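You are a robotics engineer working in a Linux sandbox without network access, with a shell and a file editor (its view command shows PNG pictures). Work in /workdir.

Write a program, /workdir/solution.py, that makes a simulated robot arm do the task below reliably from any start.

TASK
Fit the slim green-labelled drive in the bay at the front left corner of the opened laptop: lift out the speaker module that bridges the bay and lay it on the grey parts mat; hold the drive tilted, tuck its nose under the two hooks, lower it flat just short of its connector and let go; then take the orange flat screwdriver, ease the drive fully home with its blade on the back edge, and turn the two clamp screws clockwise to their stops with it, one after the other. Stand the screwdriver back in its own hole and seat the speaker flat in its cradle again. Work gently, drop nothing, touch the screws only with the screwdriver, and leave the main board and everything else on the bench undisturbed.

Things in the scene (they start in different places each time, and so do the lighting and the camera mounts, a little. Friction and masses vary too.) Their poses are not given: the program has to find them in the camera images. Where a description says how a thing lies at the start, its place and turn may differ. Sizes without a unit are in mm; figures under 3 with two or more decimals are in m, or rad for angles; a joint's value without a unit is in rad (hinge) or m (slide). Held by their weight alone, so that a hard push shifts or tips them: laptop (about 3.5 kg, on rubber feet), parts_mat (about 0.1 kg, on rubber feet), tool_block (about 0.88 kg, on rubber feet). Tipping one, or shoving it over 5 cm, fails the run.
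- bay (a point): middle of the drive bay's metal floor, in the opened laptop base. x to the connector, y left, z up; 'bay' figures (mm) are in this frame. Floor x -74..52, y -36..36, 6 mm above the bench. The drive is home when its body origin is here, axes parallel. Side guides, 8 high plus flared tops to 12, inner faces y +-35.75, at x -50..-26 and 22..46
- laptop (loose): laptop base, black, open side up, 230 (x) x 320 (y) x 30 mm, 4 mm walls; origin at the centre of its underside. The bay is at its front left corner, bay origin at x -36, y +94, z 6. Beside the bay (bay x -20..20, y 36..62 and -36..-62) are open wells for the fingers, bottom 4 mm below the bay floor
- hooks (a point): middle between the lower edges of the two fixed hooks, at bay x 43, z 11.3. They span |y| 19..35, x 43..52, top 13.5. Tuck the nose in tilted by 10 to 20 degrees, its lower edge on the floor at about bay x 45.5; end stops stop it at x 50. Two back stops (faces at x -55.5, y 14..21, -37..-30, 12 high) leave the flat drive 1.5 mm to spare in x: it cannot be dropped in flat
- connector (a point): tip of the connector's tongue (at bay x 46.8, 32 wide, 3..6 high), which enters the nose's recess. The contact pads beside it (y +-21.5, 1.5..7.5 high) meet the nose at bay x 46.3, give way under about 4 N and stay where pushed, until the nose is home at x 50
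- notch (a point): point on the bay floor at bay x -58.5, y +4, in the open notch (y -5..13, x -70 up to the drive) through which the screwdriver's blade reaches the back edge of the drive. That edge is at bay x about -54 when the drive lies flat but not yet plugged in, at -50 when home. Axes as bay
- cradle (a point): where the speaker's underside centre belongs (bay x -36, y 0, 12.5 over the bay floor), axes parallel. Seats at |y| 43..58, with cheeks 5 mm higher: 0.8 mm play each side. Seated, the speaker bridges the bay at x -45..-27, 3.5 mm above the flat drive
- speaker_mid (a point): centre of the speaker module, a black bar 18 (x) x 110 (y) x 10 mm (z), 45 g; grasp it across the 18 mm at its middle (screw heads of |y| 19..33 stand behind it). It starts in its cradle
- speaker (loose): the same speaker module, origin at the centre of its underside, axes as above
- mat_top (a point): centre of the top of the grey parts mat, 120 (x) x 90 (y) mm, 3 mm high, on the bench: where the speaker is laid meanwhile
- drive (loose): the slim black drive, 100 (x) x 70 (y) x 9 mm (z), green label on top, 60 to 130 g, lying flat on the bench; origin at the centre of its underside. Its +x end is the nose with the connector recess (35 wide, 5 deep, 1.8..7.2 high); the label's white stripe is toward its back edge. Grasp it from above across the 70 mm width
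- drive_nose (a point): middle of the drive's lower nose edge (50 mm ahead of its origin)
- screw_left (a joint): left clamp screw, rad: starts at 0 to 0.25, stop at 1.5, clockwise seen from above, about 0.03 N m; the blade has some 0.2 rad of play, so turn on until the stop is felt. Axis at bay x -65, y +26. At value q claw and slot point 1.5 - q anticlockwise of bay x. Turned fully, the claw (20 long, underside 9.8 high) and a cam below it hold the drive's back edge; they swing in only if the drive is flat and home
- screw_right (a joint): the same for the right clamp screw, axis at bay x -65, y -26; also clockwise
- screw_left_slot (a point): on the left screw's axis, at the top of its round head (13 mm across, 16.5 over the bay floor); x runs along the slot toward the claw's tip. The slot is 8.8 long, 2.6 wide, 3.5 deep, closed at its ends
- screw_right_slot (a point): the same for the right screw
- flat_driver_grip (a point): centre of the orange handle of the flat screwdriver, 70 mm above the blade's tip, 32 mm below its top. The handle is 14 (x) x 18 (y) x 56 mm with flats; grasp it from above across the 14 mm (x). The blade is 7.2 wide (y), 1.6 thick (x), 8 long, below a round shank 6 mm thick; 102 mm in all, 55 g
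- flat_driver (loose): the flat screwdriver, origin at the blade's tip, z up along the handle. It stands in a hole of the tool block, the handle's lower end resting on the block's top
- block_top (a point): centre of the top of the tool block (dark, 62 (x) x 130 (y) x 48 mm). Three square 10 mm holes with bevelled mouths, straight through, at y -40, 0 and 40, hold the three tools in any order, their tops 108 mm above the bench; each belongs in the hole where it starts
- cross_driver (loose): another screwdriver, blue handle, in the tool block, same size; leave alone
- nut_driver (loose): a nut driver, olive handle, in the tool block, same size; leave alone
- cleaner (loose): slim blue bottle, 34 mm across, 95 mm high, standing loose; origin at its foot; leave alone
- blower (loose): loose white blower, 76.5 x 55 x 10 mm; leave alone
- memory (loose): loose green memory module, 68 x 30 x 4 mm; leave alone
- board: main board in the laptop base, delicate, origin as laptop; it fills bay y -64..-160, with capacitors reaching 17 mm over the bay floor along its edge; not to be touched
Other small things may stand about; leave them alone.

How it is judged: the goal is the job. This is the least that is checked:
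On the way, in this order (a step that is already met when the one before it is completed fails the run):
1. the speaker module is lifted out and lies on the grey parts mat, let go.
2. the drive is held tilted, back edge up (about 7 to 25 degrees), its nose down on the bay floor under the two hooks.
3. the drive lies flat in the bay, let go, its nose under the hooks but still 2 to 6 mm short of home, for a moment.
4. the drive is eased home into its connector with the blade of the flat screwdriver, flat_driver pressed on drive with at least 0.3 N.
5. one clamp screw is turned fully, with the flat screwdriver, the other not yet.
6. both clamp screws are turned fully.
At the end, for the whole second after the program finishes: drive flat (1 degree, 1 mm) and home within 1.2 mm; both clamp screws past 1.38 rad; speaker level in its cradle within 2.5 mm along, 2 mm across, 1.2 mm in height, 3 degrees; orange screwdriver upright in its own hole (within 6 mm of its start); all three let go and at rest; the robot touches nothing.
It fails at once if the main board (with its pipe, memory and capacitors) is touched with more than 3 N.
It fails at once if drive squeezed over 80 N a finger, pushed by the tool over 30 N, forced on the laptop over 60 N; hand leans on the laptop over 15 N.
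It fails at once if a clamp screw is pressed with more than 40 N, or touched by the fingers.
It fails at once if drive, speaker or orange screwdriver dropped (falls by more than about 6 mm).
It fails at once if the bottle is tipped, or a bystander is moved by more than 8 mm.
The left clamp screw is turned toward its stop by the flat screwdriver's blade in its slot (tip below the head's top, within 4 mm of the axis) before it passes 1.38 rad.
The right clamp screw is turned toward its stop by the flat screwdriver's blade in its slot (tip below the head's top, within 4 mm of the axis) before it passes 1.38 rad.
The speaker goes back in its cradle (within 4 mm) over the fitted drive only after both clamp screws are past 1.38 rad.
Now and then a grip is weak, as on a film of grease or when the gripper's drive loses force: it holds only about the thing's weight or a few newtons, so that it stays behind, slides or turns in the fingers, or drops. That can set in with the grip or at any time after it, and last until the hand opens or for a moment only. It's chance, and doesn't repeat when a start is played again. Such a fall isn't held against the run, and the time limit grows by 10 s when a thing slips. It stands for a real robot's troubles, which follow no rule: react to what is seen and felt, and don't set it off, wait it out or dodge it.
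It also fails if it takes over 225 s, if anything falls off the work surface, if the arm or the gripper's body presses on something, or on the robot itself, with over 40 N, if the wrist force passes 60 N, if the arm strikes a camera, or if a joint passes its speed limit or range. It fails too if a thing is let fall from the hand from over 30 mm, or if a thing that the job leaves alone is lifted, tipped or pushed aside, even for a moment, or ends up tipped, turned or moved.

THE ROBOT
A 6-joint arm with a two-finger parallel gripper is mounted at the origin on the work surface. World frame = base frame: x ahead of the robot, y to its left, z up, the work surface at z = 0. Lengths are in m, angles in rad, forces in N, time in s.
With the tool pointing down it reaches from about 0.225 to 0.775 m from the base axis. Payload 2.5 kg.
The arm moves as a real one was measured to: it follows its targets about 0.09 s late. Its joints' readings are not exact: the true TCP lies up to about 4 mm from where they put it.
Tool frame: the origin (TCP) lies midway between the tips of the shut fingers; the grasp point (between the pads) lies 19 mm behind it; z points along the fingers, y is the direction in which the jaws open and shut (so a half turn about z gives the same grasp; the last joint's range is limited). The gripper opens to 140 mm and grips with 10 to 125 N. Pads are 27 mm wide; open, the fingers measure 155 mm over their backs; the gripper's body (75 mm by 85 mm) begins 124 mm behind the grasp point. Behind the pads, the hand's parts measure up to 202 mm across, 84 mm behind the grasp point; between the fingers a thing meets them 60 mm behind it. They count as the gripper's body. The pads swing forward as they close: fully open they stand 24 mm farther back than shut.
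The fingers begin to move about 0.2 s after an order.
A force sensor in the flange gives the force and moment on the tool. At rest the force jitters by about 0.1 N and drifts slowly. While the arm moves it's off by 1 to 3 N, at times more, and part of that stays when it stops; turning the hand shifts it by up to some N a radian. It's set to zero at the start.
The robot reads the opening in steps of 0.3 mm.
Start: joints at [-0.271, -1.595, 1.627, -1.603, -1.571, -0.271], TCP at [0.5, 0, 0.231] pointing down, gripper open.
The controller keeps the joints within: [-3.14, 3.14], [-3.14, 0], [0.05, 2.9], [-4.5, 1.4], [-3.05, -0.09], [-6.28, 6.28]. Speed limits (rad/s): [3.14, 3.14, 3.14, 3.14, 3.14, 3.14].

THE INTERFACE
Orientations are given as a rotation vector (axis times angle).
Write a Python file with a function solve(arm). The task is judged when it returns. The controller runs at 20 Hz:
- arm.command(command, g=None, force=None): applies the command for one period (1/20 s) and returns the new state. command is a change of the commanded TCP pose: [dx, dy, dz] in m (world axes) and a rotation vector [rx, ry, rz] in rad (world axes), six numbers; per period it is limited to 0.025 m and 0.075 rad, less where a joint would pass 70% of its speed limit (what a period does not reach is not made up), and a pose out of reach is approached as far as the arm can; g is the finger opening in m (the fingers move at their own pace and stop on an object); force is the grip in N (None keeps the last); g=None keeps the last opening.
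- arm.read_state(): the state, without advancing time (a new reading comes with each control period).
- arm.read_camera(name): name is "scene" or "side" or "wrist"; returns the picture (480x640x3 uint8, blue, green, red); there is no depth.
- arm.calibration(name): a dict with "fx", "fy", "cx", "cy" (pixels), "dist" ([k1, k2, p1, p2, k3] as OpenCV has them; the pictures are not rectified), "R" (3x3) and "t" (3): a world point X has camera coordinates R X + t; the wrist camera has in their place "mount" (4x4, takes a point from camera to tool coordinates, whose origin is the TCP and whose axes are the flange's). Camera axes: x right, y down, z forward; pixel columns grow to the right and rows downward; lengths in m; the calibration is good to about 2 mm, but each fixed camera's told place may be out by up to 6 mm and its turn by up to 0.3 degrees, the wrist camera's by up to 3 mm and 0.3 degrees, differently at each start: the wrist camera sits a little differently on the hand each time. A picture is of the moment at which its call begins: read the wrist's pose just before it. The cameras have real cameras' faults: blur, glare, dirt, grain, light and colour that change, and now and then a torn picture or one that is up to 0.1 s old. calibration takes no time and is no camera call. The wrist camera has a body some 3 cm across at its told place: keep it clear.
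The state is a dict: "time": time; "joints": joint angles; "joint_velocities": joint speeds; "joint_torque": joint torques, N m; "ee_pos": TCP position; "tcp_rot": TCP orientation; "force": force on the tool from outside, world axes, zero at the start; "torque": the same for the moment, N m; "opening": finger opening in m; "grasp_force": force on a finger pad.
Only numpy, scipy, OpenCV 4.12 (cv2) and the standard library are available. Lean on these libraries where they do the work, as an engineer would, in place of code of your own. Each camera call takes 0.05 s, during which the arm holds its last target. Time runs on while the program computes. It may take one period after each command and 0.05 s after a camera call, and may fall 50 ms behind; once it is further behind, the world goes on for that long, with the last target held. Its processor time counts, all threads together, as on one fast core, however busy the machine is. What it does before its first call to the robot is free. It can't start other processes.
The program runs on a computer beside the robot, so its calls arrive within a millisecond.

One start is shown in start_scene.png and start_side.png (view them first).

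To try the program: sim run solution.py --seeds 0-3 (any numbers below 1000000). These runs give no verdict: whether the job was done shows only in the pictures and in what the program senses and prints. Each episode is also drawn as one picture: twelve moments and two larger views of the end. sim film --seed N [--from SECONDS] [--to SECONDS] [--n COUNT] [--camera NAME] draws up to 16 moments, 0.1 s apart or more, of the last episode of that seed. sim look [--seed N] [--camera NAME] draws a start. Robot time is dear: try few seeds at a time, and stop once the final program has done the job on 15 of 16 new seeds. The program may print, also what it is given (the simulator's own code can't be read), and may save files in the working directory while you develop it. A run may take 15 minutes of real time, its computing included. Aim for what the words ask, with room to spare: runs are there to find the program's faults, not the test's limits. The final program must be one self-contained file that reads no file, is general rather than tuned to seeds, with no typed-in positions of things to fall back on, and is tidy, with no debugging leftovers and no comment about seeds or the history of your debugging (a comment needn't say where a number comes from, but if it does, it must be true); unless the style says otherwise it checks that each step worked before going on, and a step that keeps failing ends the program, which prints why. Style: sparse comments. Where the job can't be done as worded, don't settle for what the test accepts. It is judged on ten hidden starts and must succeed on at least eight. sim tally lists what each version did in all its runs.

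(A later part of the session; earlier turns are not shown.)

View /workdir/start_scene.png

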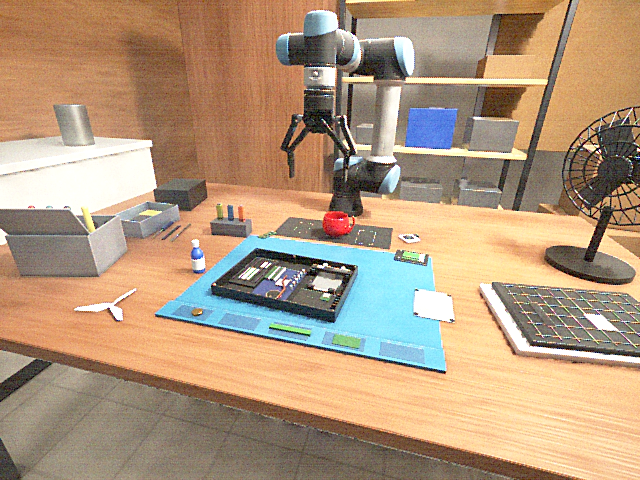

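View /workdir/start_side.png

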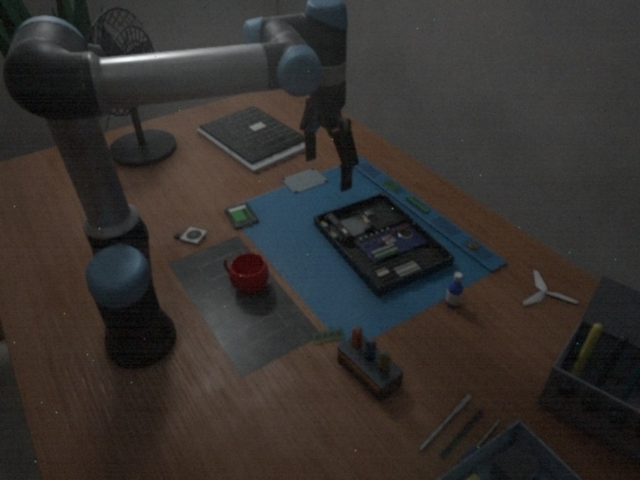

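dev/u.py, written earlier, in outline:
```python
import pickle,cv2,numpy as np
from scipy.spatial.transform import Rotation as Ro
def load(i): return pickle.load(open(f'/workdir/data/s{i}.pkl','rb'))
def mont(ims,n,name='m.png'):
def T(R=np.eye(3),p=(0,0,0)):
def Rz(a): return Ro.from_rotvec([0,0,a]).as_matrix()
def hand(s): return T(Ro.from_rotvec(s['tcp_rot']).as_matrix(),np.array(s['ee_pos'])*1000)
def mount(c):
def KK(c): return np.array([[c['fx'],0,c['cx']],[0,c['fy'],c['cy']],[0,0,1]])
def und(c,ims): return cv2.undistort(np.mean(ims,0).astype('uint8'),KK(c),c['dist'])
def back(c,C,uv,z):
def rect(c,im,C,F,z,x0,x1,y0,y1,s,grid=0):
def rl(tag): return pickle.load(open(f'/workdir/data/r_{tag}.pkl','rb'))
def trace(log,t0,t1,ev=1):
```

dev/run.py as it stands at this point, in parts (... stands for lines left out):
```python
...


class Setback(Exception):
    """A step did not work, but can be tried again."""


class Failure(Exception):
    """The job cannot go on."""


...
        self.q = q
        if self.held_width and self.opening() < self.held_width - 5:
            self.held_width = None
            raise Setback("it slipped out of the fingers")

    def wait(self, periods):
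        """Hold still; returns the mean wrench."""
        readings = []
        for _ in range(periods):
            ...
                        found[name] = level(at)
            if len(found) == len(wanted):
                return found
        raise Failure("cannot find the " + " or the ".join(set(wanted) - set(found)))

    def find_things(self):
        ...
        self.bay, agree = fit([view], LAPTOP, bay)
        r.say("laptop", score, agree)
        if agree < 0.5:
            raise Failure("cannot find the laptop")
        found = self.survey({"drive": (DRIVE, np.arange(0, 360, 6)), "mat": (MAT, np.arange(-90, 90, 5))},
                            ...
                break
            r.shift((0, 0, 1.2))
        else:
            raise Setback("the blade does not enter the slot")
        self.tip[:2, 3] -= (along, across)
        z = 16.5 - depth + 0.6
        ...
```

```bash
cd /workdir/dev; cat > src.py <<'E'
"""Fit the drive in the laptop's bay. Lengths are in mm, angles in rad, poses are 4x4 matrices.

Things are found by fitting models of their markings to the wrist camera's pictures; heights come from light touches.
"""
import cv2
import numpy as np
from numpy.linalg import inv, norm
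from scipy import fft
from scipy.optimize import least_squares
from scipy.spatial.transform import Rotation

cv2.setNumThreads(1)

DT = 0.05
QUARTER = np.pi / 2
FLIP = np.diag([1.0, -1, -1, 1])
DOWN = np.array([0, 0, -1.0])
LIGHT, GREY, GREEN = range(3)


class Setback(Exception):
    """A step did not work, but can be tried again."""


class Failure(Exception):
    """The job cannot go on."""


def pose(p=(0, 0, 0), yaw=0.0, pitch=0.0, roll=0.0):
    m = np.eye(4)
    m[:3, :3] = Rotation.from_euler("ZYX", [yaw, pitch, roll]).as_matrix()
    m[:3, 3] = p
    return m


def nudge(v):
    m = np.eye(4)
    m[:3, :3] = Rotation.from_rotvec(v[3:]).as_matrix()
    m[:3, 3] = v[:3]
    return m


def up(z):
    return pose((0, 0, z))


def apply(m, p):
    return np.asarray(p, float) @ m[:3, :3].T + m[:3, 3]


def angles_of(m):
    return Rotation.from_matrix(m[:3, :3]).as_euler("ZYX")


def tilt_of(m):
    return np.arccos(min(m[2, 2], 1))


def level(m):
    return pose(m[:3, 3], angles_of(m)[0])


def wrap(a):
    return (a + np.pi) % (2 * np.pi) - np.pi


def pad_retreat(opening):
    """How far the fingertips stand behind the TCP, the pads taken to swing on 100 mm links."""
    return 99.9 - np.sqrt(100 ** 2 - (opening / 2 - 4.9) ** 2)


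# A model has one row per edge point: position, direction in which the colour channel falls, channel.
def disc(x, y, z, r, sign=1, channel=LIGHT):
    a = np.linspace(0, 2 * np.pi, 2 * max(6, int(1.6 * r)), endpoint=False)
    n = np.c_[np.cos(a), np.sin(a), 0 * a]
    return np.c_[[x, y, z] + r * n, sign * n, 0 * a + channel]


def box(x0, x1, y0, y1, z, sign=1, channel=LIGHT, sides="xXyY", step=2.5):
    def run(a, b):
        return np.linspace(a, b, max(2, round((b - a) / step)) + 2)[1:-1]

    edges = {"x": [(x0, y, z, -sign, 0, 0, channel) for y in run(y0, y1)],
             "X": [(x1, y, z, sign, 0, 0, channel) for y in run(y0, y1)],
             "y": [(x, y0, z, 0, -sign, 0, channel) for x in run(x0, x1)],
             "Y": [(x, y1, z, 0, sign, 0, channel) for x in run(x0, x1)]}
    return np.vstack([edges[s] for s in sides]).astype(float)


def moved(model, m):
    return np.c_[apply(m, model[:, :3]), model[:, 3:6] @ m[:3, :3].T, model[:, 6]]


# In the bay frame: screw heads, posts, capacitors, chips, radio card, fan, processor, board, battery labels, rim.
LAPTOP = np.vstack(
    [disc(-65, y, 16, 6.7) for y in (26, -26)]
    + [disc(x, y, 21.8, 1.65) for x, y in ((-72, 59), (144, 59), (144, -94), (144, -247), (-72, -247), (-72, -124))]
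    + [disc(-12 + 17 * k, -72, 16, 3.3) for k in range(6)]
    + [box(x - 3, x + 3, y - 2.5, y + 2.5, 6) for x, y in ((34, -90), (22, -82), (-2, -82))]
    + [box(64.1, 80, 13, 29, 8.2), box(61, 91.2, 9.8, 32.1, 6.6, channel=GREEN),
       disc(111, -102.1, 6.8, 17, -1), disc(111, -102.1, 6, 19.9), box(41, 71, -119.1, -89, 8.6),
       box(-15.8, 142.6, -156, -66, 3.2, -1, GREY, "xXY", 6),
       box(5.8, 66.2, -229.3, -198.9, 2, step=4), box(-39.1, -9, -204.2, -184, 2.2, step=4),
       box(-79, 151, -254.3, 65.9, 23, -1, step=12)])
SCREW = np.vstack([box(-4.4, 4.4, -1.3, 1.3, 16.5, -1, sides="yY", step=1.5), box(8, 20, -4, 4, 12, -1, GREY, "XyY", 1)])
SPEAKER = np.vstack([box(-4.1, 4.1, -39.1, -20.9, 10.1, step=1.5), box(-6, 6, 6.2, 46, 10.1)])
DRIVE = np.vstack(
    [disc(x, y, 9.1, 3) for x in (36, -36) for y in (26, -26)]
    + [box(-36.5, -24.3, -24, 24, 9.1), box(-24, 26, -24, 8, 9.1, sides="XyY"), box(-24, 26, 19.7, 24, 9.1, sides="yY")])
MAT = np.vstack([disc(x, y, 3, 6, -1) for x in (53, -53) for y in (40, -40)] + [box(-60, 60, -45, 45, 3, 1, GREY, step=8)])
BLOCK = box(-31, 31, -65, 65, 48, 1, GREY, step=5)
CAP = disc(0, 0, 102, 6.5, 1, GREY)
# The screwdriver as seen between the fingers, x along its blade's edge: the dark ring on the handle, the front of the cap.
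HANDLE = np.vstack([box(9, 9, -3, 4.5, 50.5, sides="X", step=1), box(9, 9, -3, 4.5, 47, sides="x", step=1)]
                   + [(6.5 * np.cos(a), 6.5 * np.sin(a), 99.5, np.cos(a), np.sin(a), 0, GREY) for a in np.linspace(-0.5, 0.9, 14)])

# Spreads say how far a fit may move a pose: x, y, z, then turns about them.
LEVEL = (50, 50, 3, 1e-3, 1e-3, 1)
ON_SURFACE = (50, 50, 1e-3, 1e-3, 1e-3, 1)
LOOSE = (10, 10, 10, 0.2, 0.2, 0.2)


class Camera:
    def __init__(self, cal):
        self.K = np.array([[cal["fx"], 0, cal["cx"]], [0, cal["fy"], cal["cy"]], [0, 0, 1]])
        self.maps = cv2.initUndistortRectifyMap(self.K, np.array(cal["dist"]), None, self.K, (640, 480), cv2.CV_32FC1)
        self.told = np.array(cal["mount"], float)
        self.told[:3, 3] *= 1000
        self.mount = self.told.copy()

    def pixels(self, p):
        return p[..., :2] / p[..., 2:] * self.K.diagonal()[:2] + self.K[:2, 2]


class View:
    """A wrist picture, the tool pose it was taken from, and the part of it that the fingers leave clear."""

    def __init__(self, cam, picture, tool, opening):
        self.cam, self.tool = cam, tool
        self.bgr = cv2.remap(picture.astype(np.float32), *cam.maps, cv2.INTER_CUBIC, borderMode=cv2.BORDER_REPLICATE)
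        b, g, r = cv2.split(cv2.GaussianBlur(self.bgr, (0, 0), 0.7))
        chroma = np.maximum(np.maximum(b, g), r) - np.minimum(np.minimum(b, g), r)
        self.channels = cv2.merge([0.114 * b + 0.587 * g + 0.299 * r, -chroma, g - (b + r) / 2])
        self.clear = np.zeros((480, 640), np.uint8)
        self.clear[4:430, 4:-4] = 1
        if opening is not None:
            h, tip = opening / 2, -pad_retreat(opening)
            pad = [(y, z) for y in (h - 1.5, h + 10) for z in (tip + 1, tip - 66)]
            links = [(h + 4, tip - 45), (h + 32, tip - 45), (h + 40, tip - 70), (h, tip - 66), (4, -145), (60, -145)]
            for side in (-1, 1):
                for outline, half in ((pad, 16), (links, 21)):
                    corners = apply(inv(cam.mount), [(x, side * y, z) for x in (-half, half) for y, z in outline])
                    cv2.fillConvexPoly(self.clear, cv2.convexHull(cam.pixels(corners).astype(np.int32)), 0)

    def to_camera(self):
        return inv(self.tool @ self.cam.mount)

    def project(self, p):
        return self.cam.pixels(apply(self.to_camera(), p))

    @staticmethod
    def sample(image, uv, how=cv2.INTER_LINEAR):
        uv = uv.astype(np.float32)
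        return cv2.remap(image, uv[..., 0], uv[..., 1], how)

    def edges(self, model, at, reach):
        """Indices of the model's points found within reach, their pixels, the normals there, and how many were in sight."""
        m = moved(model, at)
        rows = np.arange(len(m))
        t = np.linspace(-1, 1, 25) * (reach + 0.6)
        uv = self.project(m[:, None, :3] + t[:, None] * m[:, None, 3:6])
        profile = self.sample(self.channels, uv, cv2.INTER_CUBIC)[rows, :, m[:, 6].astype(int)]
        fall = (profile[:, :-2] - profile[:, 2:]) / (t[2] - t[0])
        k = np.argmax(fall * (1 - 0.5 * (t[1:-1] / t[-1]) ** 2), 1)
        weight = np.clip(fall - 0.5 * fall[rows, k][:, None], 0, None)
        lobe = np.cumsum(weight == 0, 1)
        weight *= lobe == lobe[rows, k][:, None]
        found = m[:, :3] + (weight @ t[1:-1] / (weight.sum(1) + 1e-9))[:, None] * m[:, 3:6]
        in_sight = self.sample(self.clear, uv, cv2.INTER_NEAREST).all(1)
        ok = np.flatnonzero(in_sight & (k > 0) & (k < fall.shape[1] - 1) & (fall[rows, k] > 3))
        pixel = self.project(found)
        along = self.project(found + np.cross(m[:, 3:6], at[:3, 2])) - pixel
        normal = along[:, ::-1] * (1, -1) / norm(along, axis=1, keepdims=True)
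        return ok, pixel[ok], normal[ok], in_sight.sum()

    def contrast(self, model, poses):
        """How well the model's edges show at each of many poses."""
        poses = np.array(poses)
        pairs = np.vstack([model[:, :3] - 0.9 * model[:, 3:6], model[:, :3] + 0.9 * model[:, 3:6]])
        uv = self.project(pairs @ poses[:, :3, :3].transpose(0, 2, 1) + poses[:, None, :3, 3])
        values = self.sample(self.channels, uv)[:, np.arange(len(pairs)), np.tile(model[:, 6].astype(int), 2)]
        high, low = np.split(values, 2, axis=1)
        return np.mean(np.tanh((high - low) / 25) * self.sample(self.clear, uv, cv2.INTER_NEAREST)[:, :len(model)], 1)

    def search(self, model, centre, span, yaws):
        """Score and pose of the best match of a level model within span of centre."""
        radius = norm(model[:, :2], axis=1).max()
        cell = max(2.0, radius / 100)
        r = int(radius / cell) + 2
        n = int(span / cell) + r
        corner = np.add(centre, (-n * cell, -n * cell, np.median(model[:, 2])))
        warp = self.cam.K @ (self.to_camera() @ pose(corner))[:3, [0, 1, 3]] * (cell, cell, 1)

        def from_above(image, how):
            return cv2.warpPerspective(image, warp, (2 * n + 1, 2 * n + 1), flags=cv2.WARP_INVERSE_MAP | how)

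        clear = cv2.erode(from_above(self.clear, cv2.INTER_NEAREST), None)
        top = cv2.GaussianBlur(from_above(self.channels, cv2.INTER_LINEAR), (0, 0), 0.7)
        slope = -(cv2.Sobel(top, -1, 1, 0) + 1j * cv2.Sobel(top, -1, 0, 1)) / 8
        slope *= clear[..., None] / (np.abs(slope) + 4)
        shape = (fft.next_fast_len(2 * n + 1),) * 2
        spectra = {c: fft.fft2(slope[..., c], shape) for c in set(model[:, 6].astype(int))}
        best = (-1, None)
        for yaw in yaws:
            m = moved(model, pose(yaw=yaw))
            ij = np.round(m[:, :2] / cell).astype(int) + r
            total = 0
            for c, spectrum in spectra.items():
                stamp, k = np.zeros(shape, np.complex64), m[:, 6] == c
                np.add.at(stamp, (ij[k, 1], ij[k, 0]), m[k, 3] + 1j * m[k, 4])
                total = total + spectrum * fft.fft2(stamp).conj()
            score = fft.ifft2(total).real[:2 * (n - r) + 1, :2 * (n - r) + 1] / len(m)
            j, i = np.unravel_index(score.argmax(), score.shape)
            if score[j, i] > best[0]:
                best = (score[j, i], pose(np.add(centre, ((i + r - n) * cell, (j + r - n) * cell, 0)), yaw))
        return best


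def fit(views, model, at, spread=LEVEL, reaches=(4, 2, 1.2), calibrate=False):
    """The pose that puts the model's edges on those in the views, and the share of the edges in sight that agree.

    Bright patches swell when overexposed, so the swell is fitted too; with calibrate, so is the camera's mount.
    """
    cam = views[0].cam
    sigma = np.r_[spread, 0.3, (2, 2, 2, 0.004, 0.004, 0.004) if calibrate else ()]
    x = np.zeros(len(sigma))

    def misfit(x):
        v = x * sigma
        mount = cam.told @ nudge(v[7:]) if calibrate else cam.mount
        body = at @ nudge(v[:6])
        return np.concatenate([
            np.sum((cam.pixels(apply(inv(view.tool @ mount) @ body, model[ok, :3])) - pixel) * normal, 1)
            + v[6] * (model[ok, 6] == LIGHT) for view, (ok, pixel, normal, _) in zip(views, found)])

    def cost(x, scale):
        e = misfit(x) / scale
        return np.r_[np.sign(e) * np.sqrt(np.log1p(e * e)), x]

    for reach in reaches:
        found = [view.edges(model, at @ nudge((x * sigma)[:6]), reach) for view in views]
        x = least_squares(cost, x, args=(0.4 * reach + 0.1,), method="lm", x_scale=1.0, max_nfev=100, ftol=1e-4).x
        if calibrate:
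            cam.mount = cam.told @ nudge((x * sigma)[7:])
    in_sight = max(sum(f[3] for f in found), 0.4 * len(model))
    return at @ nudge((x * sigma)[:6]), np.sum(np.abs(misfit(x)) < 0.8) / in_sight


class Robot:
    """The target q is x, y, z, yaw, pitch, roll of the hand frame: the tool frame turned so that its z points up."""

    def __init__(self, arm):
        self.arm = arm
        self.cam = Camera(arm.calibration("wrist"))
        self.state = arm.read_state()
        self.q = np.r_[self.hand()[:3, 3], angles_of(self.hand())]
        self.zero = np.zeros(6)
        self.turning_bias = np.zeros(3)
        self.holding = None

    def hand(self):
        return nudge(np.r_[np.array(self.state["ee_pos"]) * 1000, self.state["tcp_rot"]]) @ FLIP

    def opening(self):
        return self.state["opening"] * 1000

    def wrench(self):
        return np.r_[self.state["force"] - self.hand()[:3, :3] @ self.turning_bias, self.state["torque"]] - self.zero

    def target(self, m):
        yaw, pitch, roll = angles_of(m)
        return np.r_[m[:3, 3], self.q[3] + wrap(yaw - self.q[3]), pitch, roll]

    def step(self, q=None, **grip):
        q = self.q if q is None else q
        turn = Rotation.from_euler("ZYX", q[3:]) * Rotation.from_euler("ZYX", self.q[3:]).inv()
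        self.state = self.arm.command(np.r_[(q - self.q)[:3] / 1000, turn.as_rotvec()], **grip)
        self.q = q
        if self.holding and self.opening() < self.holding[0] - 6:
            self.holding = None
            raise Setback("it slipped out of the fingers")

    def wait(self, periods):
        """Hold still; returns the mean wrench."""
        readings = []
        for _ in range(periods):
            self.step()
            readings.append(self.wrench())
        return np.mean(readings, 0)

    def tare(self, settle=4):
        self.wait(settle)
        self.zero = self.zero + self.wait(4)

    def halt(self):
        self.step(np.r_[self.hand()[:3, 3], self.q[3:]])

    def move(self, goal, speed=300, via=None):
        """Smooth move to a hand pose or a q, bent toward via (x, y); stops if it meets something."""
        start, force = self.q, self.wrench()[:3]
        goal = self.target(goal) if np.ndim(goal) == 2 else np.array(goal, float)
        middle = (start + goal) / 2
        if via is not None:
            middle[:2] = via
        distance = norm((middle - start)[:3]) + norm((goal - middle)[:3])
        angle = norm((goal - start)[3:])
        seconds = max(1.5 * distance / speed, angle / 0.9, np.sqrt(distance / 200), np.sqrt(angle), DT)
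        for u in np.linspace(0, 1, int(np.ceil(seconds / DT)) + 1)[1:]:
            u = u * u * (3 - 2 * u)
            self.step((1 - u) ** 2 * start + 2 * u * (1 - u) * middle + u * u * goal)
            if norm(self.wrench()[:3] - force) > 14:
                self.step(self.target(self.hand()))
                raise Setback("the hand met something on its way")

    def shift(self, d, speed=300):
        self.move(self.q + np.r_[d, 0, 0, 0], speed)

    def rise(self, z, speed=300):
        if self.q[2] < z:
            self.shift((0, 0, z - self.q[2]), speed)

    def travel(self, goal, height, speed=300):
        """Level move to above goal. Left of the laptop it follows an L, away from what stands near the base."""
        self.rise(max(height, goal[2, 3]), 150)
        near, far = sorted((self.q[:2], goal[:2, 3]), key=lambda p: p[0])
        self.move(np.r_[goal[:2, 3], self.q[2], angles_of(goal)], speed, (far[0], near[1]) if near[1] > far[1] else None)

    def creep(self, direction, distance, speed, limit, give=0.0):
        """Go on until the force against the motion passes limit, giving way sideways by give mm/N a period."""
        d = np.asarray(direction, float)
        n = max(1, int(np.ceil(distance / speed / DT)))
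        for k in range(n + 3):
            side = self.wrench()[:3] - d * (self.wrench()[:3] @ d)
            self.step(self.q + np.r_[d * distance / n * (k < n) + give * (side - np.clip(side, -1.2, 1.2)), 0, 0, 0])
            if -self.wrench()[:3] @ d > limit:
                self.halt()
                return True
        return False

    def fingers(self, opening, force=None, wait=True):
        self.holding = None
        self.step(g=opening / 1000, force=force)
        history = []
        while wait and len(history) < 40 and (len(history) < 8 or np.ptp(history[-3:]) > 0.35):
            self.step()
            history.append(self.opening())

    def grip(self, width, force):
        self.fingers(0, force)
        closed = self.opening()
        if abs(closed - width + 1) > 3 or self.state["grasp_force"] < force / 2:
            self.fingers(max(closed, width) + 7)
            raise Setback("no firm grip at %.0f mm" % closed)
        self.holding = (closed, force)

    def check_grip(self):
        if self.state["grasp_force"] < self.holding[1] / 2:
            raise Setback("the grip has gone weak")

    def look(self, settle=5, mask=True):
        self.wait(settle)
        picture = np.mean([self.arm.read_camera("wrist") for _ in range(3)], 0, dtype=np.float32)
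        self.state = self.arm.read_state()
        return View(self.cam, picture, self.hand() @ FLIP, self.opening() if mask else None)


CRADLE = pose((-36, 0, 12.5))
SCREWS = (pose((-65, 26, 0)), pose((-65, -26, 0)))
NOSE = pose((50, 0, 0))
SPEAKER_GRASP = pose((0, 0, 2.5), -QUARTER)
DRIVE_GRASP = pose((2, 0, 1.8 - pad_retreat(68)))
TOOL_GRASP = up(51)
TILT = np.radians(13)
TURNED = 0.06
LOW, HIGH = 48, 135


class Job:
    def __init__(self, arm):
        self.r = Robot(arm)
        self.bay = self.mat = self.drive = self.drive_start = self.speaker = self.hole = self.tip = self.seen_tip = None
        self.angles = []
        self.drive_home = False

    def note(self, *a):  #D
        print("%.1f" % self.r.state["time"], *a)  #D

    def in_bay(self, m):
        return inv(self.bay) @ m

    def attempt(self, name, step, recover):
        for tries in range(5):
            try:
                if tries:
                    recover()
                step()
                print("%5.1f s  %s: done" % (self.r.state["time"], name))
                return
            except Setback as why:
                print("%5.1f s  %s: %s" % (self.r.state["time"], name, why))
        raise Failure("%s keeps failing" % name)

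    # ---- finding things

    def survey(self, wanted, places):
        """Look down from one place after another until all of {name: (model, height, yaws in degrees)} are found."""
        r, found = self.r, {}
        for x, y, z in places:
            r.rise(HIGH)
            r.move((x, y, z, 0, 0, 0))
            view = r.look()
            for name, (model, height, yaws) in wanted.items():
                if name not in found:
                    score, at = view.search(model, (x + 50, y, height), 250, np.radians(yaws))
                    at, agree = fit([view], model, at)
                    self.note(name, "%.2f %.2f" % (score, agree), at[:3, 3])  #D
                    if score > 0.35 and agree > 0.68:
                        found[name] = level(at)
            if len(found) == len(wanted):
                return [found[name] for name in wanted]
        raise Failure("cannot find the " + " or the ".join(set(wanted) - set(found)))

    def locate(self, name, model, guess, viewpoints, spread):
        """Fit a thing that lies about at guess, trying further viewpoints if glare spoils the first."""
        best = (None, 0)
        for viewpoint in viewpoints:
            self.r.move(level(guess) @ viewpoint)
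            view = self.r.look()
            results = [best, fit([view], model, guess, spread)]
            if results[1][1] < 0.8:
                _, at = view.search(model, guess[:3, 3], 12, angles_of(guess)[0] + np.linspace(-0.12, 0.12, 7))
                results.append(fit([view], model, at, spread))
            best = max(results, key=lambda result: result[1])
            self.note(name, "%.2f" % best[1], None if best[0] is None else ((inv(guess) @ best[0])[:3, 3], np.degrees(angles_of(inv(guess) @ best[0]))))  #D
            if best[1] > 0.75:
                break
        if best[1] < 0.55:
            raise Setback("the %s is not where it should be" % name)
        return best[0]

    def find_fallen(self, name, model):
        """Pose of a thing that lies, perhaps tilted, somewhere below the hand."""
        r = self.r
        centre = np.r_[r.q[:2], 10]
        r.rise(LOW + 30, 100)
        r.fingers(140, wait=False)
        views, guesses = [], []
        for dx, dy in ((-65, -55), (-65, 20), (-100, -20), (-30, 50)):
            r.move(np.r_[centre[0] + dx, centre[1] + dy, 100, 0, 0, 0])
            views.append(r.look())
            guesses += [views[-1].search(model, centre + (0, 0, dz), 100, np.radians(np.arange(0, 360, 4)))[1] for dz in (-10, 2, 14)]
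            if len(views) > 1:
                at, agree = max((fit(views[-2:], model, at, LOOSE, (6, 3, 2, 1.2)) for at in guesses[-6:]), key=lambda result: result[1])
                self.note("fallen", "%.2f" % agree, self.in_bay(at)[:3, 3], np.degrees(angles_of(self.in_bay(at))))  #D
                if agree > 0.72:
                    return at if tilt_of(at) > 0.06 else level(at)
        raise Failure("cannot find the %s lying face up" % name)

    def screw_angle(self, k, views):
        """Direction of a screw's slot and claw, anticlockwise of bay x; None if it cannot be made out."""
        poses = [self.bay @ SCREWS[k] @ pose(yaw=a) for a in np.arange(-0.12, 1.7, 0.03)]
        at = poses[np.argmax(sum(view.contrast(SCREW, poses) for view in views))]
        at, agree = fit(views, SCREW, at, (1e-3,) * 5 + (0.1,), (1.2, 1.2))
        self.note("screw", k, "%.2f %.3f" % (agree, angles_of(self.in_bay(at))[0]))  #D
        return angles_of(self.in_bay(at))[0] if agree > 0.35 else None

    def calibrate(self):
        """Find the bay. Seeing it with the hand turned three ways gives the camera's true mount; a touch gives the height."""
        r = self.r
        x, y, z = r.q[:3]
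        self.bay, = self.survey({"laptop": (LAPTOP, 6, np.arange(-40, 41, 2))}, [(x, y, z), (x - 40, y + 100, z), (x + 60, y - 60, z)])
        r.move(self.bay @ pose((-10, -60, 120), QUARTER))
        views, rows, forces = [], [], []
        for yaw, place in ((QUARTER, (-10, -60, 50)), (0, (-45, -10, 50)), (-QUARTER, (-10, 30, 50))):
            r.move(self.bay @ pose(place, yaw))
            views.append(r.look())
            rows.append(np.c_[r.hand()[:3, :2], np.eye(3)])
            forces.append(r.wait(3)[:3])
        r.turning_bias[:2] = np.linalg.lstsq(np.vstack(rows), np.concatenate(forces), rcond=None)[0][:2]
        bay, agree = fit(views, LAPTOP, self.bay, (50, 50, 3, 0.003, 0.003, 1), (6, 3, 1.5, 1.2), calibrate=True)
        self.note("calibrated %.2f" % agree, bay[:3, 3], (r.cam.mount - r.cam.told)[:3, 3], bay[2, :2] * 1000)  #D
        self.bay = level(bay)
        self.angles = [self.screw_angle(k, views) for k in range(2)]
        if agree < 0.55 or None in self.angles:
            raise Failure("the close views of the laptop are too poor")
        r.fingers(0, 20, wait=False)
        r.move(self.bay @ pose((5, 0, 50), -QUARTER))
        r.wait(8)
        r.move(self.bay @ pose((5, 0, 5), -QUARTER), 100)
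        r.tare()
        if not r.creep(DOWN, 11, 4, 1.8):
            raise Failure("did not feel the bay's floor")
        error = self.in_bay(r.hand())[2, 3] + 0.1
        r.shift((0, 0, 40))
        self.bay[2, 3] += error
        r.cam.mount[2, 3] -= error
        self.speaker = self.bay @ CRADLE
        self.note("floor %.2f" % error)  #D
        NOTES.update(bay=self.bay, mount=r.cam.mount)  #D

    def find_loose_things(self):
        self.r.fingers(140, wait=False)
        self.drive, self.mat = self.survey(
            {"drive": (DRIVE, 0, np.arange(0, 360, 6)), "parts mat": (MAT, 0, np.arange(-90, 90, 5))},
            [(x, y, 250) for x, y in ((430, 300), (540, 260), (320, 280), (420, 170), (420, 400))])
        self.drive_start = self.drive

    def find_tool(self):
        r = self.r
        r.fingers(140, wait=False)
        block, = self.survey({"tool block": (BLOCK, 0, np.arange(-90, 90, 4))},
                             [(x, y, 250) for x, y in ((420, -340), (320, -340), (520, -340), (420, -220), (420, -450))])
        block = level(self.locate("tool block", BLOCK, block, [pose((-35, y, HIGH)) for y in (0, 60, -60)], LEVEL))
        r.move(block @ pose((-35, 0, HIGH)))
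        view = r.look(3)
        holes = [block @ pose((0, y, 6), QUARTER) for y in (-40, 0, 40)]
        axes = np.array([apply(hole, [(0, 0, z) for z in range(50, 80, 2)]) for hole in holes])
        blue, green, red = view.sample(view.bgr, view.project(axes)).mean(1).T
        orange = (red - green) / (blue + green + red)
        self.note("orange", orange)  #D
        if np.diff(np.sort(orange))[-1] < 0.015:
            raise Failure("cannot tell which handle is orange")
        self.hole = holes[np.argmax(orange)]

    # ---- speaker and drive

    def grasp(self, hand, width, gap, force):
        """Come down along the fingers, close them, and return nothing unless the grip is firm."""
        r = self.r
        pads = apply(self.in_bay(hand), [(x, s * (width / 2 + y), 0) for x in (-14, 0, 14) for y in (0, gap + 7.5) for s in (-1, 1)])
        on_board = np.all((pads > (-20, -164, -99)) & (pads < (147, -62, 22)), 1)
        on_screw = np.any([(norm(pads[:, :2] - s[:2, 3], axis=1) < 7.5) & (pads[:, 2] < 18) for s in SCREWS], 0)
        if np.any(on_board | on_screw):
            raise Failure("it cannot be grasped without touching the main board or a screw")
        r.fingers(width + 2 * gap, wait=False)
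        r.move(hand @ up(35))
        r.wait(3)
        r.move(hand @ up(13), 100)
        r.tare(2)
        if r.creep(-hand[:3, 2], 13, 12, 3):
            short = (inv(hand) @ r.hand())[2, 3]
            r.shift(hand[:3, 2])
            if short > 3:
                raise Setback("the fingers met something beside it")
        r.grip(width, force)

    def set_down(self, where):
        """Lay what is held on a clear place, with a grip light enough for it to level itself."""
        r = self.r
        r.rise(LOW + 45, 60)
        r.travel(where, 0, 120)
        r.tare()
        r.step(force=10)
        r.creep(DOWN, r.q[2] - where[2, 3], 15, 9)
        r.fingers(r.opening() + 10)

    def held_speaker(self, expected):
        r = self.r
        at, agree = fit([r.look()], SPEAKER, r.hand() @ expected, (0.2, 3, 1e-3, 1e-3, 1e-3, 1e-3), (3, 1.5, 1.2))
        seen = inv(r.hand()) @ at
        self.note("held speaker %.2f" % agree, (inv(expected) @ seen)[:3, 3])  #D
        if agree < 0.5 or norm((inv(expected) @ seen)[:3, 3]) > 2:
            raise Setback("the speaker has moved in the fingers")
        return seen

    def locate_speaker(self, guess):
        viewpoints = [pose((x, y, z), -QUARTER) for x, y, z in ((0, 15, 38), (25, 70, 45), (-30, 40, 70))]
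        self.r.fingers(70, wait=False)
        return level(self.locate("speaker", SPEAKER, guess, viewpoints, ON_SURFACE))

    def move_speaker(self, where, height_known):
        r = self.r
        r.travel(level(self.speaker) @ SPEAKER_GRASP, LOW + 10)
        if tilt_of(self.speaker) < 0.01:
            self.speaker = self.locate_speaker(self.speaker)
        self.grasp(self.speaker @ SPEAKER_GRASP, 18, 3, 20)
        r.shift((0, 0, 9), 40)
        in_hand = self.held_speaker(inv(SPEAKER_GRASP))
        r.travel(where @ inv(in_hand), LOW, 200)
        r.move(up(10) @ where @ inv(in_hand), 120)
        in_hand = self.held_speaker(in_hand)
        for across in (0, 0.9, -0.9):
            goal = where @ pose((across, 0, 0)) @ inv(in_hand)
            r.move(up(7) @ goal)
            r.tare(2)
            r.creep(DOWN, 8.5 if height_known else 12, 6, 2.5)
            short = r.q[2] - goal[2, 3]
            self.note("down %.2f" % short)  #D
            if short < 2.5 or not height_known:
                break
        else:
            r.shift((0, 0, 5))
            raise Setback("the speaker does not go down into its cradle")
        r.fingers(24)
        r.shift((0, 0, 30), 120)
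        self.speaker = self.locate_speaker(where if height_known else up(short) @ where)
        return inv(where) @ self.speaker

    def park_speaker(self):
        off = self.move_speaker(self.mat @ pose((0, 0, 3), QUARTER), False)
        if norm(off[:2, 3]) > 8:
            raise Setback("the speaker is not on the middle of the mat")

    def seat_speaker(self):
        off = self.move_speaker(self.bay @ CRADLE, True)
        if abs(off[0, 3]) > 1.3 or abs(off[1, 3]) > 1.8 or abs(angles_of(off)[0]) > 0.03:
            raise Setback("the speaker is not square in its cradle")

    def recover_speaker(self):
        if self.r.holding:
            self.set_down(self.mat @ pose((0, 0, 3), QUARTER) @ SPEAKER_GRASP)
        self.speaker = self.find_fallen("speaker", SPEAKER)

    def held_drive(self, expected):
        r = self.r
        view = r.look()
        spread = (3, 0.3, 2, 0.002, 0.1, 0.01)
        at, agree = fit([view], DRIVE, r.hand() @ expected, spread, (3, 1.5, 1.2))
        if agree < 0.7:
            poses = [r.hand() @ pose((x, 0, 0), pitch=a) @ expected for x in range(-8, 9) for a in np.linspace(-0.25, 0.25, 21)]
            at, agree = max((at, agree), fit([view], DRIVE, poses[np.argmax(view.contrast(DRIVE, poses))], spread), key=lambda result: result[1])
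        seen = inv(r.hand()) @ at
        slid = seen @ DRIVE_GRASP
        self.note("held drive %.2f" % agree, slid[:3, 3], np.degrees(angles_of(slid)))  #D
        if agree < 0.45 or abs(slid[0, 3]) > 6 or abs(slid[2, 3]) > 3.5 or tilt_of(slid) > 0.14:
            raise Setback("the drive has moved in the fingers")
        return seen

    def locate_drive(self, guess, spread):
        self.r.fingers(100, wait=False)
        return self.locate("drive", DRIVE, guess, [pose(p) for p in ((-25, 0, 40), (-80, 30, 45), (-50, -50, 80))], spread)

    def nose_under_hooks(self, drive):
        x, y, z = self.in_bay(drive @ NOSE)[:3, 3]
        return 41 < x < 52 and abs(y) < 2.5 and z < 4 and abs(angles_of(self.in_bay(drive))[0]) < 0.06

    def fit_drive(self):
        r = self.r
        r.travel(level(self.drive), LOW + 10)
        if tilt_of(self.drive) < 0.01:
            self.drive = level(self.locate_drive(self.drive, LEVEL))
        self.grasp(self.drive @ DRIVE_GRASP, 70, 4.5, 40)
        in_hand = inv(DRIVE_GRASP)

        def nose_at(x, z, tilt):
            return self.bay @ pose((x, 0, z), pitch=tilt) @ inv(in_hand @ NOSE)

        def slide(start, end, periods):
            """Lead the nose from one (x, z, tilt) to another, or until the drive lands on something."""
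            for point in np.linspace(start, end, periods):
                r.step(r.target(nose_at(*point)))
                if norm(r.wrench()[:3]) > 9:
                    r.halt()
                    return False
            return True

        if self.nose_under_hooks(self.drive):
            in_hand = self.held_drive(in_hand)
            nose = self.in_bay(r.hand() @ in_hand @ NOSE)
            x, z, tilt = min(nose[0, 3], 45.3), nose[2, 3] + 0.6, angles_of(nose)[1]
            r.move(nose_at(x, z, tilt), 10)
            r.tare()
            slide((x, z, tilt), (x, z, TILT), 30)
        else:
            x = 38.5
            r.shift((0, 0, 8), 40)
            in_hand = self.held_drive(in_hand)
            r.travel(nose_at(x, 0, 0), LOW, 200)
            in_hand = self.held_drive(in_hand)
            r.move(nose_at(x, 16, TILT), 120)
            in_hand = self.held_drive(in_hand)
            r.move(nose_at(x, 2.5, TILT), 40)
        r.tare()
        r.creep(DOWN, self.in_bay(r.hand() @ in_hand @ NOSE)[2, 3] + 2, 3, 1.5, 0.02)
        in_hand = self.held_drive(in_hand)
        z = self.in_bay(r.hand() @ in_hand @ NOSE)[2, 3] + 0.3
        self.note("nose on floor %.2f" % z)  #D
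        if abs(z) > 2:
            r.move(nose_at(min(x, 38.5), 16, TILT), 40)
            raise Setback("the nose does not reach the bay's floor")
        slide((x, z, TILT), (45.4, z, TILT), 20)
        self.note("tucked", r.wait(1))  #D
        in_hand = self.held_drive(in_hand)
        tucked = self.in_bay(r.hand() @ in_hand @ NOSE)[0, 3] > 44
        slide((45.4, z, TILT), (46, z, 0), 40)
        self.note("flat", tucked, r.wait(1))  #D
        self.let_drive_go()
        self.drive = self.locate_drive(self.bay @ pose((-4, 0, 0)), (5, 5, 2, 0.002, 0.05, 0.1))
        off = self.in_bay(self.drive)
        if not (tucked and -5.8 < off[0, 3] < -2.3 and abs(off[1, 3]) < 1.6 and off[2, 3] < 2.5 and tilt_of(off) < 0.06):
            raise Setback("the drive does not lie flat just short of its connector")

    def let_drive_go(self):
        r = self.r
        r.wait(3)
        r.fingers(78)
        r.shift(40 * r.hand()[:3, 2], 100)

    def recover_drive(self):
        r = self.r
        if r.holding:
            if self.in_bay(r.hand())[2, 3] < 14 and norm(self.in_bay(r.hand())[:2, 3]) < 15:
                r.tare()
                r.step(force=10)
                r.creep(DOWN, self.in_bay(r.hand())[2, 3] - DRIVE_GRASP[2, 3], 6, 8)
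                self.let_drive_go()
            else:
                self.set_down(self.drive_start @ DRIVE_GRASP)
        self.drive = self.find_fallen("drive", DRIVE)

    # ---- screwdriver; self.tip is its pose in the hand frame

    def hand_for(self, blade):
        return blade @ inv(self.tip)

    def locate_cap(self):
        """The screwdriver in its hole, seen from straight above."""
        r = self.r
        r.travel(self.hole @ pose((-84, 22, 0)), HIGH - 8)
        r.move(self.hole @ pose((-84, 22, HIGH - 14)))
        at, agree = fit([r.look()], CAP, self.hole, (3, 3, 1e-3, 1e-3, 1e-3, 1e-3), (3, 1.5, 1.2))
        self.note("cap %.2f" % agree, (inv(self.hole) @ at)[:3, 3])  #D
        return level(at) if agree > 0.5 and norm((inv(self.hole) @ at)[:2, 3]) < 4 else None

    def see_tool(self, guess, wide):
        """The screwdriver's apparent pose in the hand, and how well it fits."""
        r = self.r
        view = r.look(4, mask=False)
        if wide:
            poses = [r.hand() @ up(20) @ pose((0, 0, -z), pitch=a) @ up(-20) @ inv(TOOL_GRASP)
                     for z in range(-18, 38) for a in np.linspace(-0.3, 0.3, 41)]
            guess = inv(r.hand()) @ poses[np.argmax(view.contrast(HANDLE, poses))]
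        centred = moved(HANDLE, up(-71))
        spread = (0.3, 1e-3, 5, 1e-3, 0.1, 1e-3) if wide else (2, 1e-3, 1e-3, 1e-3, 0.05, 1e-3)
        at, agree = fit([view], centred, r.hand() @ guess @ up(71), spread, (1.5, 1))
        return inv(r.hand()) @ at @ up(-71), agree

    def check_tool(self):
        seen, agree = self.see_tool(self.seen_tip, False)
        drift = apply(inv(self.seen_tip) @ seen, [(0, 0, 49), (0, 0, 100)])[:, 0]
        self.note("tool %.2f" % agree, drift)  #D
        self.r.check_grip()
        if agree < 0.45 or np.abs(drift).max() > 0.8:
            raise Setback("the screwdriver has moved in the fingers")

    def pick_tool(self):
        r = self.r
        tool = self.locate_cap()
        if tool is None:
            raise Failure("the screwdriver is not in its hole")
        r.fingers(26, wait=False)
        r.move(tool @ up(HIGH - 14))
        r.wait(6)
        r.move(tool @ TOOL_GRASP, 100)
        r.wait(3)
        r.grip(14, 60)
        self.tip = inv(TOOL_GRASP)
        self.seen_tip, agree = self.see_tool(self.tip, False)
        self.note("tool ref %.2f" % agree, self.seen_tip[:3, 3], np.degrees(angles_of(self.seen_tip)))  #D
        r.shift((0, 0, 25), 80)
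        self.check_tool()
        r.rise(HIGH + 35, 150)

    def blade_over(self, frame):
        """Bring the blade to 24 mm over a point of the bay's floor."""
        r = self.r
        goal = self.hand_for(frame @ up(24))
        if norm(goal[:2, 3] - r.q[:2]) > 80:
            r.travel(goal, HIGH + 35, 250)
            self.check_tool()
        r.move(goal, 200)
        self.check_tool()

    def lift_blade(self):
        self.r.rise(self.hand_for(self.bay @ up(24))[2, 3], 60)
        self.check_tool()

    def push_home(self):
        r = self.r
        notch = self.bay @ pose((-59.5, 4, 0), QUARTER)
        self.blade_over(notch)
        r.move(self.hand_for(notch @ up(13)), 60)
        r.tare(2)
        touched = r.creep(DOWN, 10, 12, 2.5) or r.creep(DOWN, 7, 4, 1.8)
        error = self.in_bay(r.hand() @ self.tip)[2, 3] + 0.1
        self.note("tip %.2f" % error)  #D
        if not touched or abs(error) > 4:
            raise Setback("the blade does not find the floor of the notch")
        self.tip = up(-error) @ self.tip
        r.move(self.hand_for(notch @ up(2.5)))
        r.tare(2)
        r.creep(self.bay[:3, 0], 10.7, 4, 10)
        self.note("pushed", self.in_bay(r.hand() @ self.tip)[:3, 3], r.wrench())  #D
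        r.shift(-4 * self.bay[:3, 0], 20)
        self.lift_blade()
        for place in ((-50, -26), (-50, -60), (-20, -50)):
            r.move(self.hand_for(self.bay @ pose((*place, 28), QUARTER)), 150)
            at, agree = fit([r.look()], DRIVE, self.bay @ pose((-1.5, 0, 0)), ON_SURFACE)
            self.note("drive %.2f" % agree, self.in_bay(at)[:3, 3])  #D
            if agree > 0.6:
                self.drive_home = self.in_bay(at)[0, 3] > -0.8
                break
        if not self.drive_home:
            raise Setback("the drive is not home")

    def enter_slot(self, slot):
        """Feel for the slot around where it was seen; returns the height of its bottom."""
        r = self.r
        r.move(self.hand_for(slot @ up(19)), 60)
        r.tare()
        for along, across in ((0, 0), (1.1, 0), (-1.1, 0), (0, 0.7), (0, -0.7), (2.2, 0), (-2.2, 0),
                              (1.1, 0.7), (1.1, -0.7), (-1.1, 0.7), (-1.1, -0.7)):
            r.move(self.hand_for(slot @ pose((along, across, 17.8))))
            r.wait(2)
            touched = r.creep(DOWN, 6.3, 4, 2)
            z = self.in_bay(r.hand() @ self.tip)[2, 3]
            self.note("slot", along, across, "%.2f" % z, r.wrench())  #D
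            if not touched:
                raise Setback("the blade feels nothing at the screw")
            if z < 14.5:
                self.tip = self.tip @ pose((-along, -across, 0))
                return z
            r.shift((0, 0, 1.5))
        raise Setback("the blade does not enter the slot")

    def turn_screw(self, k):
        r = self.r
        angle = self.angles[k]
        self.blade_over(self.bay @ SCREWS[k] @ pose(yaw=angle))
        z = self.enter_slot(self.bay @ SCREWS[k] @ pose(yaw=angle)) + 0.5

        def turned(a):
            return r.target(self.hand_for(self.bay @ SCREWS[k] @ pose((0, 0, z), a)))

        r.move(turned(angle))
        # The loaded screw trails the blade by some 0.45 rad, and its stop shows as a small step in the torque.
        torques = []
        while angle > -0.75:
            self.angles[k] = None
            angle -= DT * (0.7 if angle > -0.15 else 0.25)
            r.step(turned(angle))
            r.check_grip()
            if norm(r.wrench()[:3]) > 12:
                raise Setback("the blade binds in the slot")
            if angle < -0.2:
                torques.append(r.wrench()[5])
            if torques and torques[-1] > 0.2 or angle < -0.48 and np.mean(torques[-6:]) > np.mean(torques[:16]) + 0.016:
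                break
        self.note("turned %.2f" % angle, np.round(np.array(torques) * 1000).astype(int).tolist())  #D
        r.move(turned(-0.05))
        self.lift_blade()
        self.read_screw(k)
        if self.angles[k] > TURNED:
            raise Setback("the screw is short of its stop")

    def read_screw(self, k):
        for x, y, yaw in ((-69, 0, 0), (-78, 12, 0), (-65, -20, QUARTER)):
            self.r.move(self.hand_for(self.bay @ pose((x, SCREWS[k][1, 3] + y, 30), yaw)), 100)
            self.angles[k] = self.screw_angle(k, [self.r.look()])
            if self.angles[k] is not None:
                return
        raise Failure("cannot make out the screw")

    def work_with_tool(self):
        if not self.r.holding:
            self.pick_tool()
        if not self.drive_home:
            self.push_home()
        for k in range(2):
            if self.angles[k] is None:
                self.blade_over(self.bay @ SCREWS[k])
                self.read_screw(k)
            if self.angles[k] > TURNED:
                self.turn_screw(k)

    def lower_into_hole(self):
        """Let the screwdriver down until its handle rests on the block; returns whether it got there."""
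        r = self.r
        r.tare(2)
        rest = min(self.hand_for(self.hole)[2, 3], (self.hole @ TOOL_GRASP)[2, 3])
        r.creep(DOWN, max(r.q[2] - rest - 34, 0), 8, 4, 0.03) or r.creep(DOWN, max(r.q[2] - rest - 4, 0), 25, 4, 0.03) or r.creep(DOWN, 7, 6, 2.5)
        height = (inv(self.hole) @ r.hand() @ self.tip)[2, 3]
        self.note("in hole", (inv(self.hole) @ r.hand() @ self.tip)[:3, 3])  #D
        if height > 5:
            return False
        r.fingers(26)
        r.rise(HIGH - 8, 150)
        return True

    def stow_tool(self):
        r = self.r
        if r.holding:
            r.travel(self.hand_for(self.hole), HIGH + 35, 250)
            self.check_tool()
            for along in (0, 2.5, -2.5):
                r.move(self.hand_for(self.hole @ pose((along, 0, 45))), 150)
                self.check_tool()
                if self.lower_into_hole():
                    break
                r.rise(self.hand_for(self.hole @ up(45))[2, 3], 40)
            else:
                raise Setback("the blade does not find its hole")
        if self.locate_cap() is None:
            raise Failure("the screwdriver is not in its hole")

    def measure_tool(self):
        self.seen_tip, agree = self.see_tool(None, True)
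        self.tip = self.seen_tip
        self.note("tool now %.2f" % agree, self.tip[:3, 3], np.degrees(angles_of(self.tip)))  #D
        if agree < 0.45:
            raise Failure("cannot make out the screwdriver in the fingers")

    def recover_tool(self):
        """Stand the screwdriver in its hole or on its blade, whichever is at hand, and take a fresh grip."""
        r = self.r
        if not r.holding:
            r.fingers(30)
            r.rise(HIGH, 100)
            return
        self.measure_tool()
        blade = r.hand() @ self.tip
        if norm(blade[:2, 3] - self.hole[:2, 3]) < 8:
            if blade[2, 3] > self.hole[2, 3] + 45:
                r.move(self.hand_for(self.hole @ up(45)), 100)
            if self.lower_into_hole():
                return
        if self.in_bay(blade)[2, 3] > 32:
            stand = self.bay @ pose((-35, 0, 24), QUARTER)
            r.travel(self.hand_for(stand), self.hand_for(up(120))[2, 3], 150)
            self.measure_tool()
            r.move(self.hand_for(stand), 100)
        else:
            r.move(self.hand_for(level(blade)), 20)
        r.tare()
        r.creep(DOWN, r.q[2] - self.bay[2, 3] - min(-self.tip[2, 3], 51) + 1, 8, 2)
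        self.measure_tool()
        standing = level(r.hand() @ self.tip)
        r.move(self.hand_for(standing), 20)
        r.fingers(17)
        r.move(standing @ TOOL_GRASP, 60)
        r.grip(14, 60)
        self.measure_tool()
        r.tare(1)
        self.lift_blade()

    def run(self):
        self.calibrate()
        self.find_loose_things()
        self.attempt("laying the speaker on the mat", self.park_speaker, self.recover_speaker)
        self.attempt("laying the drive in the bay", self.fit_drive, self.recover_drive)
        self.find_tool()
        self.attempt("easing the drive home and clamping it", self.work_with_tool, self.recover_tool)
        self.attempt("standing the screwdriver back", self.stow_tool, self.recover_tool)
        self.attempt("seating the speaker", self.seat_speaker, self.recover_speaker)


def solve(arm):
    try:
        Job(arm).run()
    except (Failure, Setback) as why:
        print("giving up:", why)
E
cat > mk.sh <<'E'
cd /workdir/dev; cat src.py rec.py > run.py; grep -v '#D$' src.py | cat -s > /dev/null
E
cat > t3.py <<'E'
from u import rl,mont,hand
exec(open('src.py').read())
np.set_printoptions(precision=2,suppress=True,linewidth=160)
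c,log,ims,N=rl('321639'); cam=Camera(c); cam.mount=N['mount']
class R:
    def look(s,*a,**k): return s.v
    def hand(s): return s.v.tool@FLIP
j=Job.__new__(Job); j.r=R(); j.r.state={'time':0}; j.bay=N['bay']
for (ih,_,h),(n,st,im) in zip(N['inhand'],[i for i in ims if 52<i[1]['time']<70]):
    j.r.v=View(cam,im,hand(st),None); s,a=j.see_tool(None,True); s2,a2=j.see_tool(ih,False)
    print(ih[:3,3],np.degrees(angles_of(ih))[1].round(1),'|',s[:3,3],np.degrees(angles_of(s))[1].round(1),round(a,2),apply(inv(ih)@s2,[(0,0,49),(0,0,100)])[:,0],a2)
for tag,ts in(('321639',(72,124)),('039413',(52,94))):
  c,log,ims,N=rl(tag); cam=Camera(c); cam.mount=N['mount']; j.bay=N['bay']; ih=inv(TOOL_GRASP)
  for n,st,im in ims:
    if ts[0]<st['time']<ts[1]:
      j.r.v=View(cam,im,hand(st),None); s,a=j.see_tool(None,True); s2,a2=j.see_tool(ih,False)
      print(round(st['time']),s[:3,3],np.degrees(angles_of(s))[1].round(1),round(a,2),apply(inv(ih)@s2,[(0,0,49),(0,0,100)])[:,0],a2)
      if abs(j.in_bay(hand(st))[1,3]+65)<1: [j.screw_angle(k,[View(cam,im,hand(st),13)]) for k in(0,1)]
E
python3 t3.py
```

```text
[  0.06   0.08 -51.14] -0.0 | [ -1.18   0.   -52.88] 0.9 0.93 [0.09 1.08] 0.8666666666666667
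[  0.09   0.11 -63.22] -0.0 | [ -1.25   0.   -64.71] 1.0 0.97 [-0.05  0.94] 0.9
[  0.1    0.14 -79.28] -0.0 | [ -1.17   0.   -80.57] 0.9 0.93 [-0.11  0.81] 0.9
[ -2.95   0.08 -51.14] -0.0 | [ -2.53   0.01 -45.11] 1.8 0.8 [0.   1.09] 0.9
[  7.54   0.12 -55.81] -5.7 | [  5.59   0.   -58.17] -4.5 0.93 [-0.24  1.1 ] 0.9
[ -7.39   0.12 -55.8 ] 5.7 | [ -8.07   0.   -56.39] 6.4 1.0 [0.15 0.81] 1.0
[ 21.13   0.16 -63.56] -14.3 | [ 17.05  -0.01 -74.92] -13.8 0.83 [-0.74  1.16] 0.8666666666666667
[-20.95   0.16 -63.56] 14.3 | [ -9.79  -0.   -67.85] 7.9 0.97 [1.11 0.77] 0.7
72 [ -1.09   0.   -53.02] 0.9 1.0 [0.29 1.25] 1.0
74 [ -1.22   0.   -53.11] 1.0 0.97 [0.26 1.3 ] 0.9333333333333333
78 [ -1.09  -0.   -52.83] 0.9 1.0 [0.24 1.17] 1.0
93 [ -1.17  -0.   -52.78] 1.0 1.0 [0.25 1.28] 1.0
0.0 screw 0 0.64 1.384
0.0 screw 1 0.43 1.373
106 [ -1.16  -0.   -52.78] 1.0 1.0 [0.25 1.28] 1.0
0.0 screw 0 0.64 -0.099
0.0 screw 1 0.43 1.372
119 [ -1.18  -0.   -52.82] 1.0 1.0 [0.25 1.28] 1.0
0.0 screw 0 0.64 -0.098
0.0 screw 1 0.77 -0.092
123 [ -1.2    0.   -53.08] 0.9 1.0 [0.27 1.29] 0.9666666666666667
52 [ -0.54   0.02 -50.07] 0.2 0.9 [-0.64 -0.6 ] 0.9666666666666667
54 [ -0.37   0.02 -49.97] 0.1 0.9 [-0.64 -0.7 ] 0.9666666666666667
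58 [ -0.45   0.02 -49.87] 0.1 0.97 [-0.73 -0.73] 0.9666666666666667
65 [ -0.42   0.02 -49.93] 0.1 0.93 [-0.68 -0.7 ] 0.9666666666666667
0.0 screw 0 1.00 1.433
0.0 screw 1 1.00 1.250
77 [ -0.42   0.02 -49.92] 0.1 0.93 [-0.68 -0.71] 0.9666666666666667
0.0 screw 0 1.00 0.012
0.0 screw 1 0.98 1.251
89 [ -0.43   0.02 -49.93] 0.1 0.9 [-0.68 -0.7 ] 0.9333333333333333
0.0 screw 0 1.00 0.011
0.0 screw 1 0.98 0.017
93 [ -0.39   0.02 -49.94] 0.1 0.9 [-0.65 -0.68] 0.9333333333333333
```

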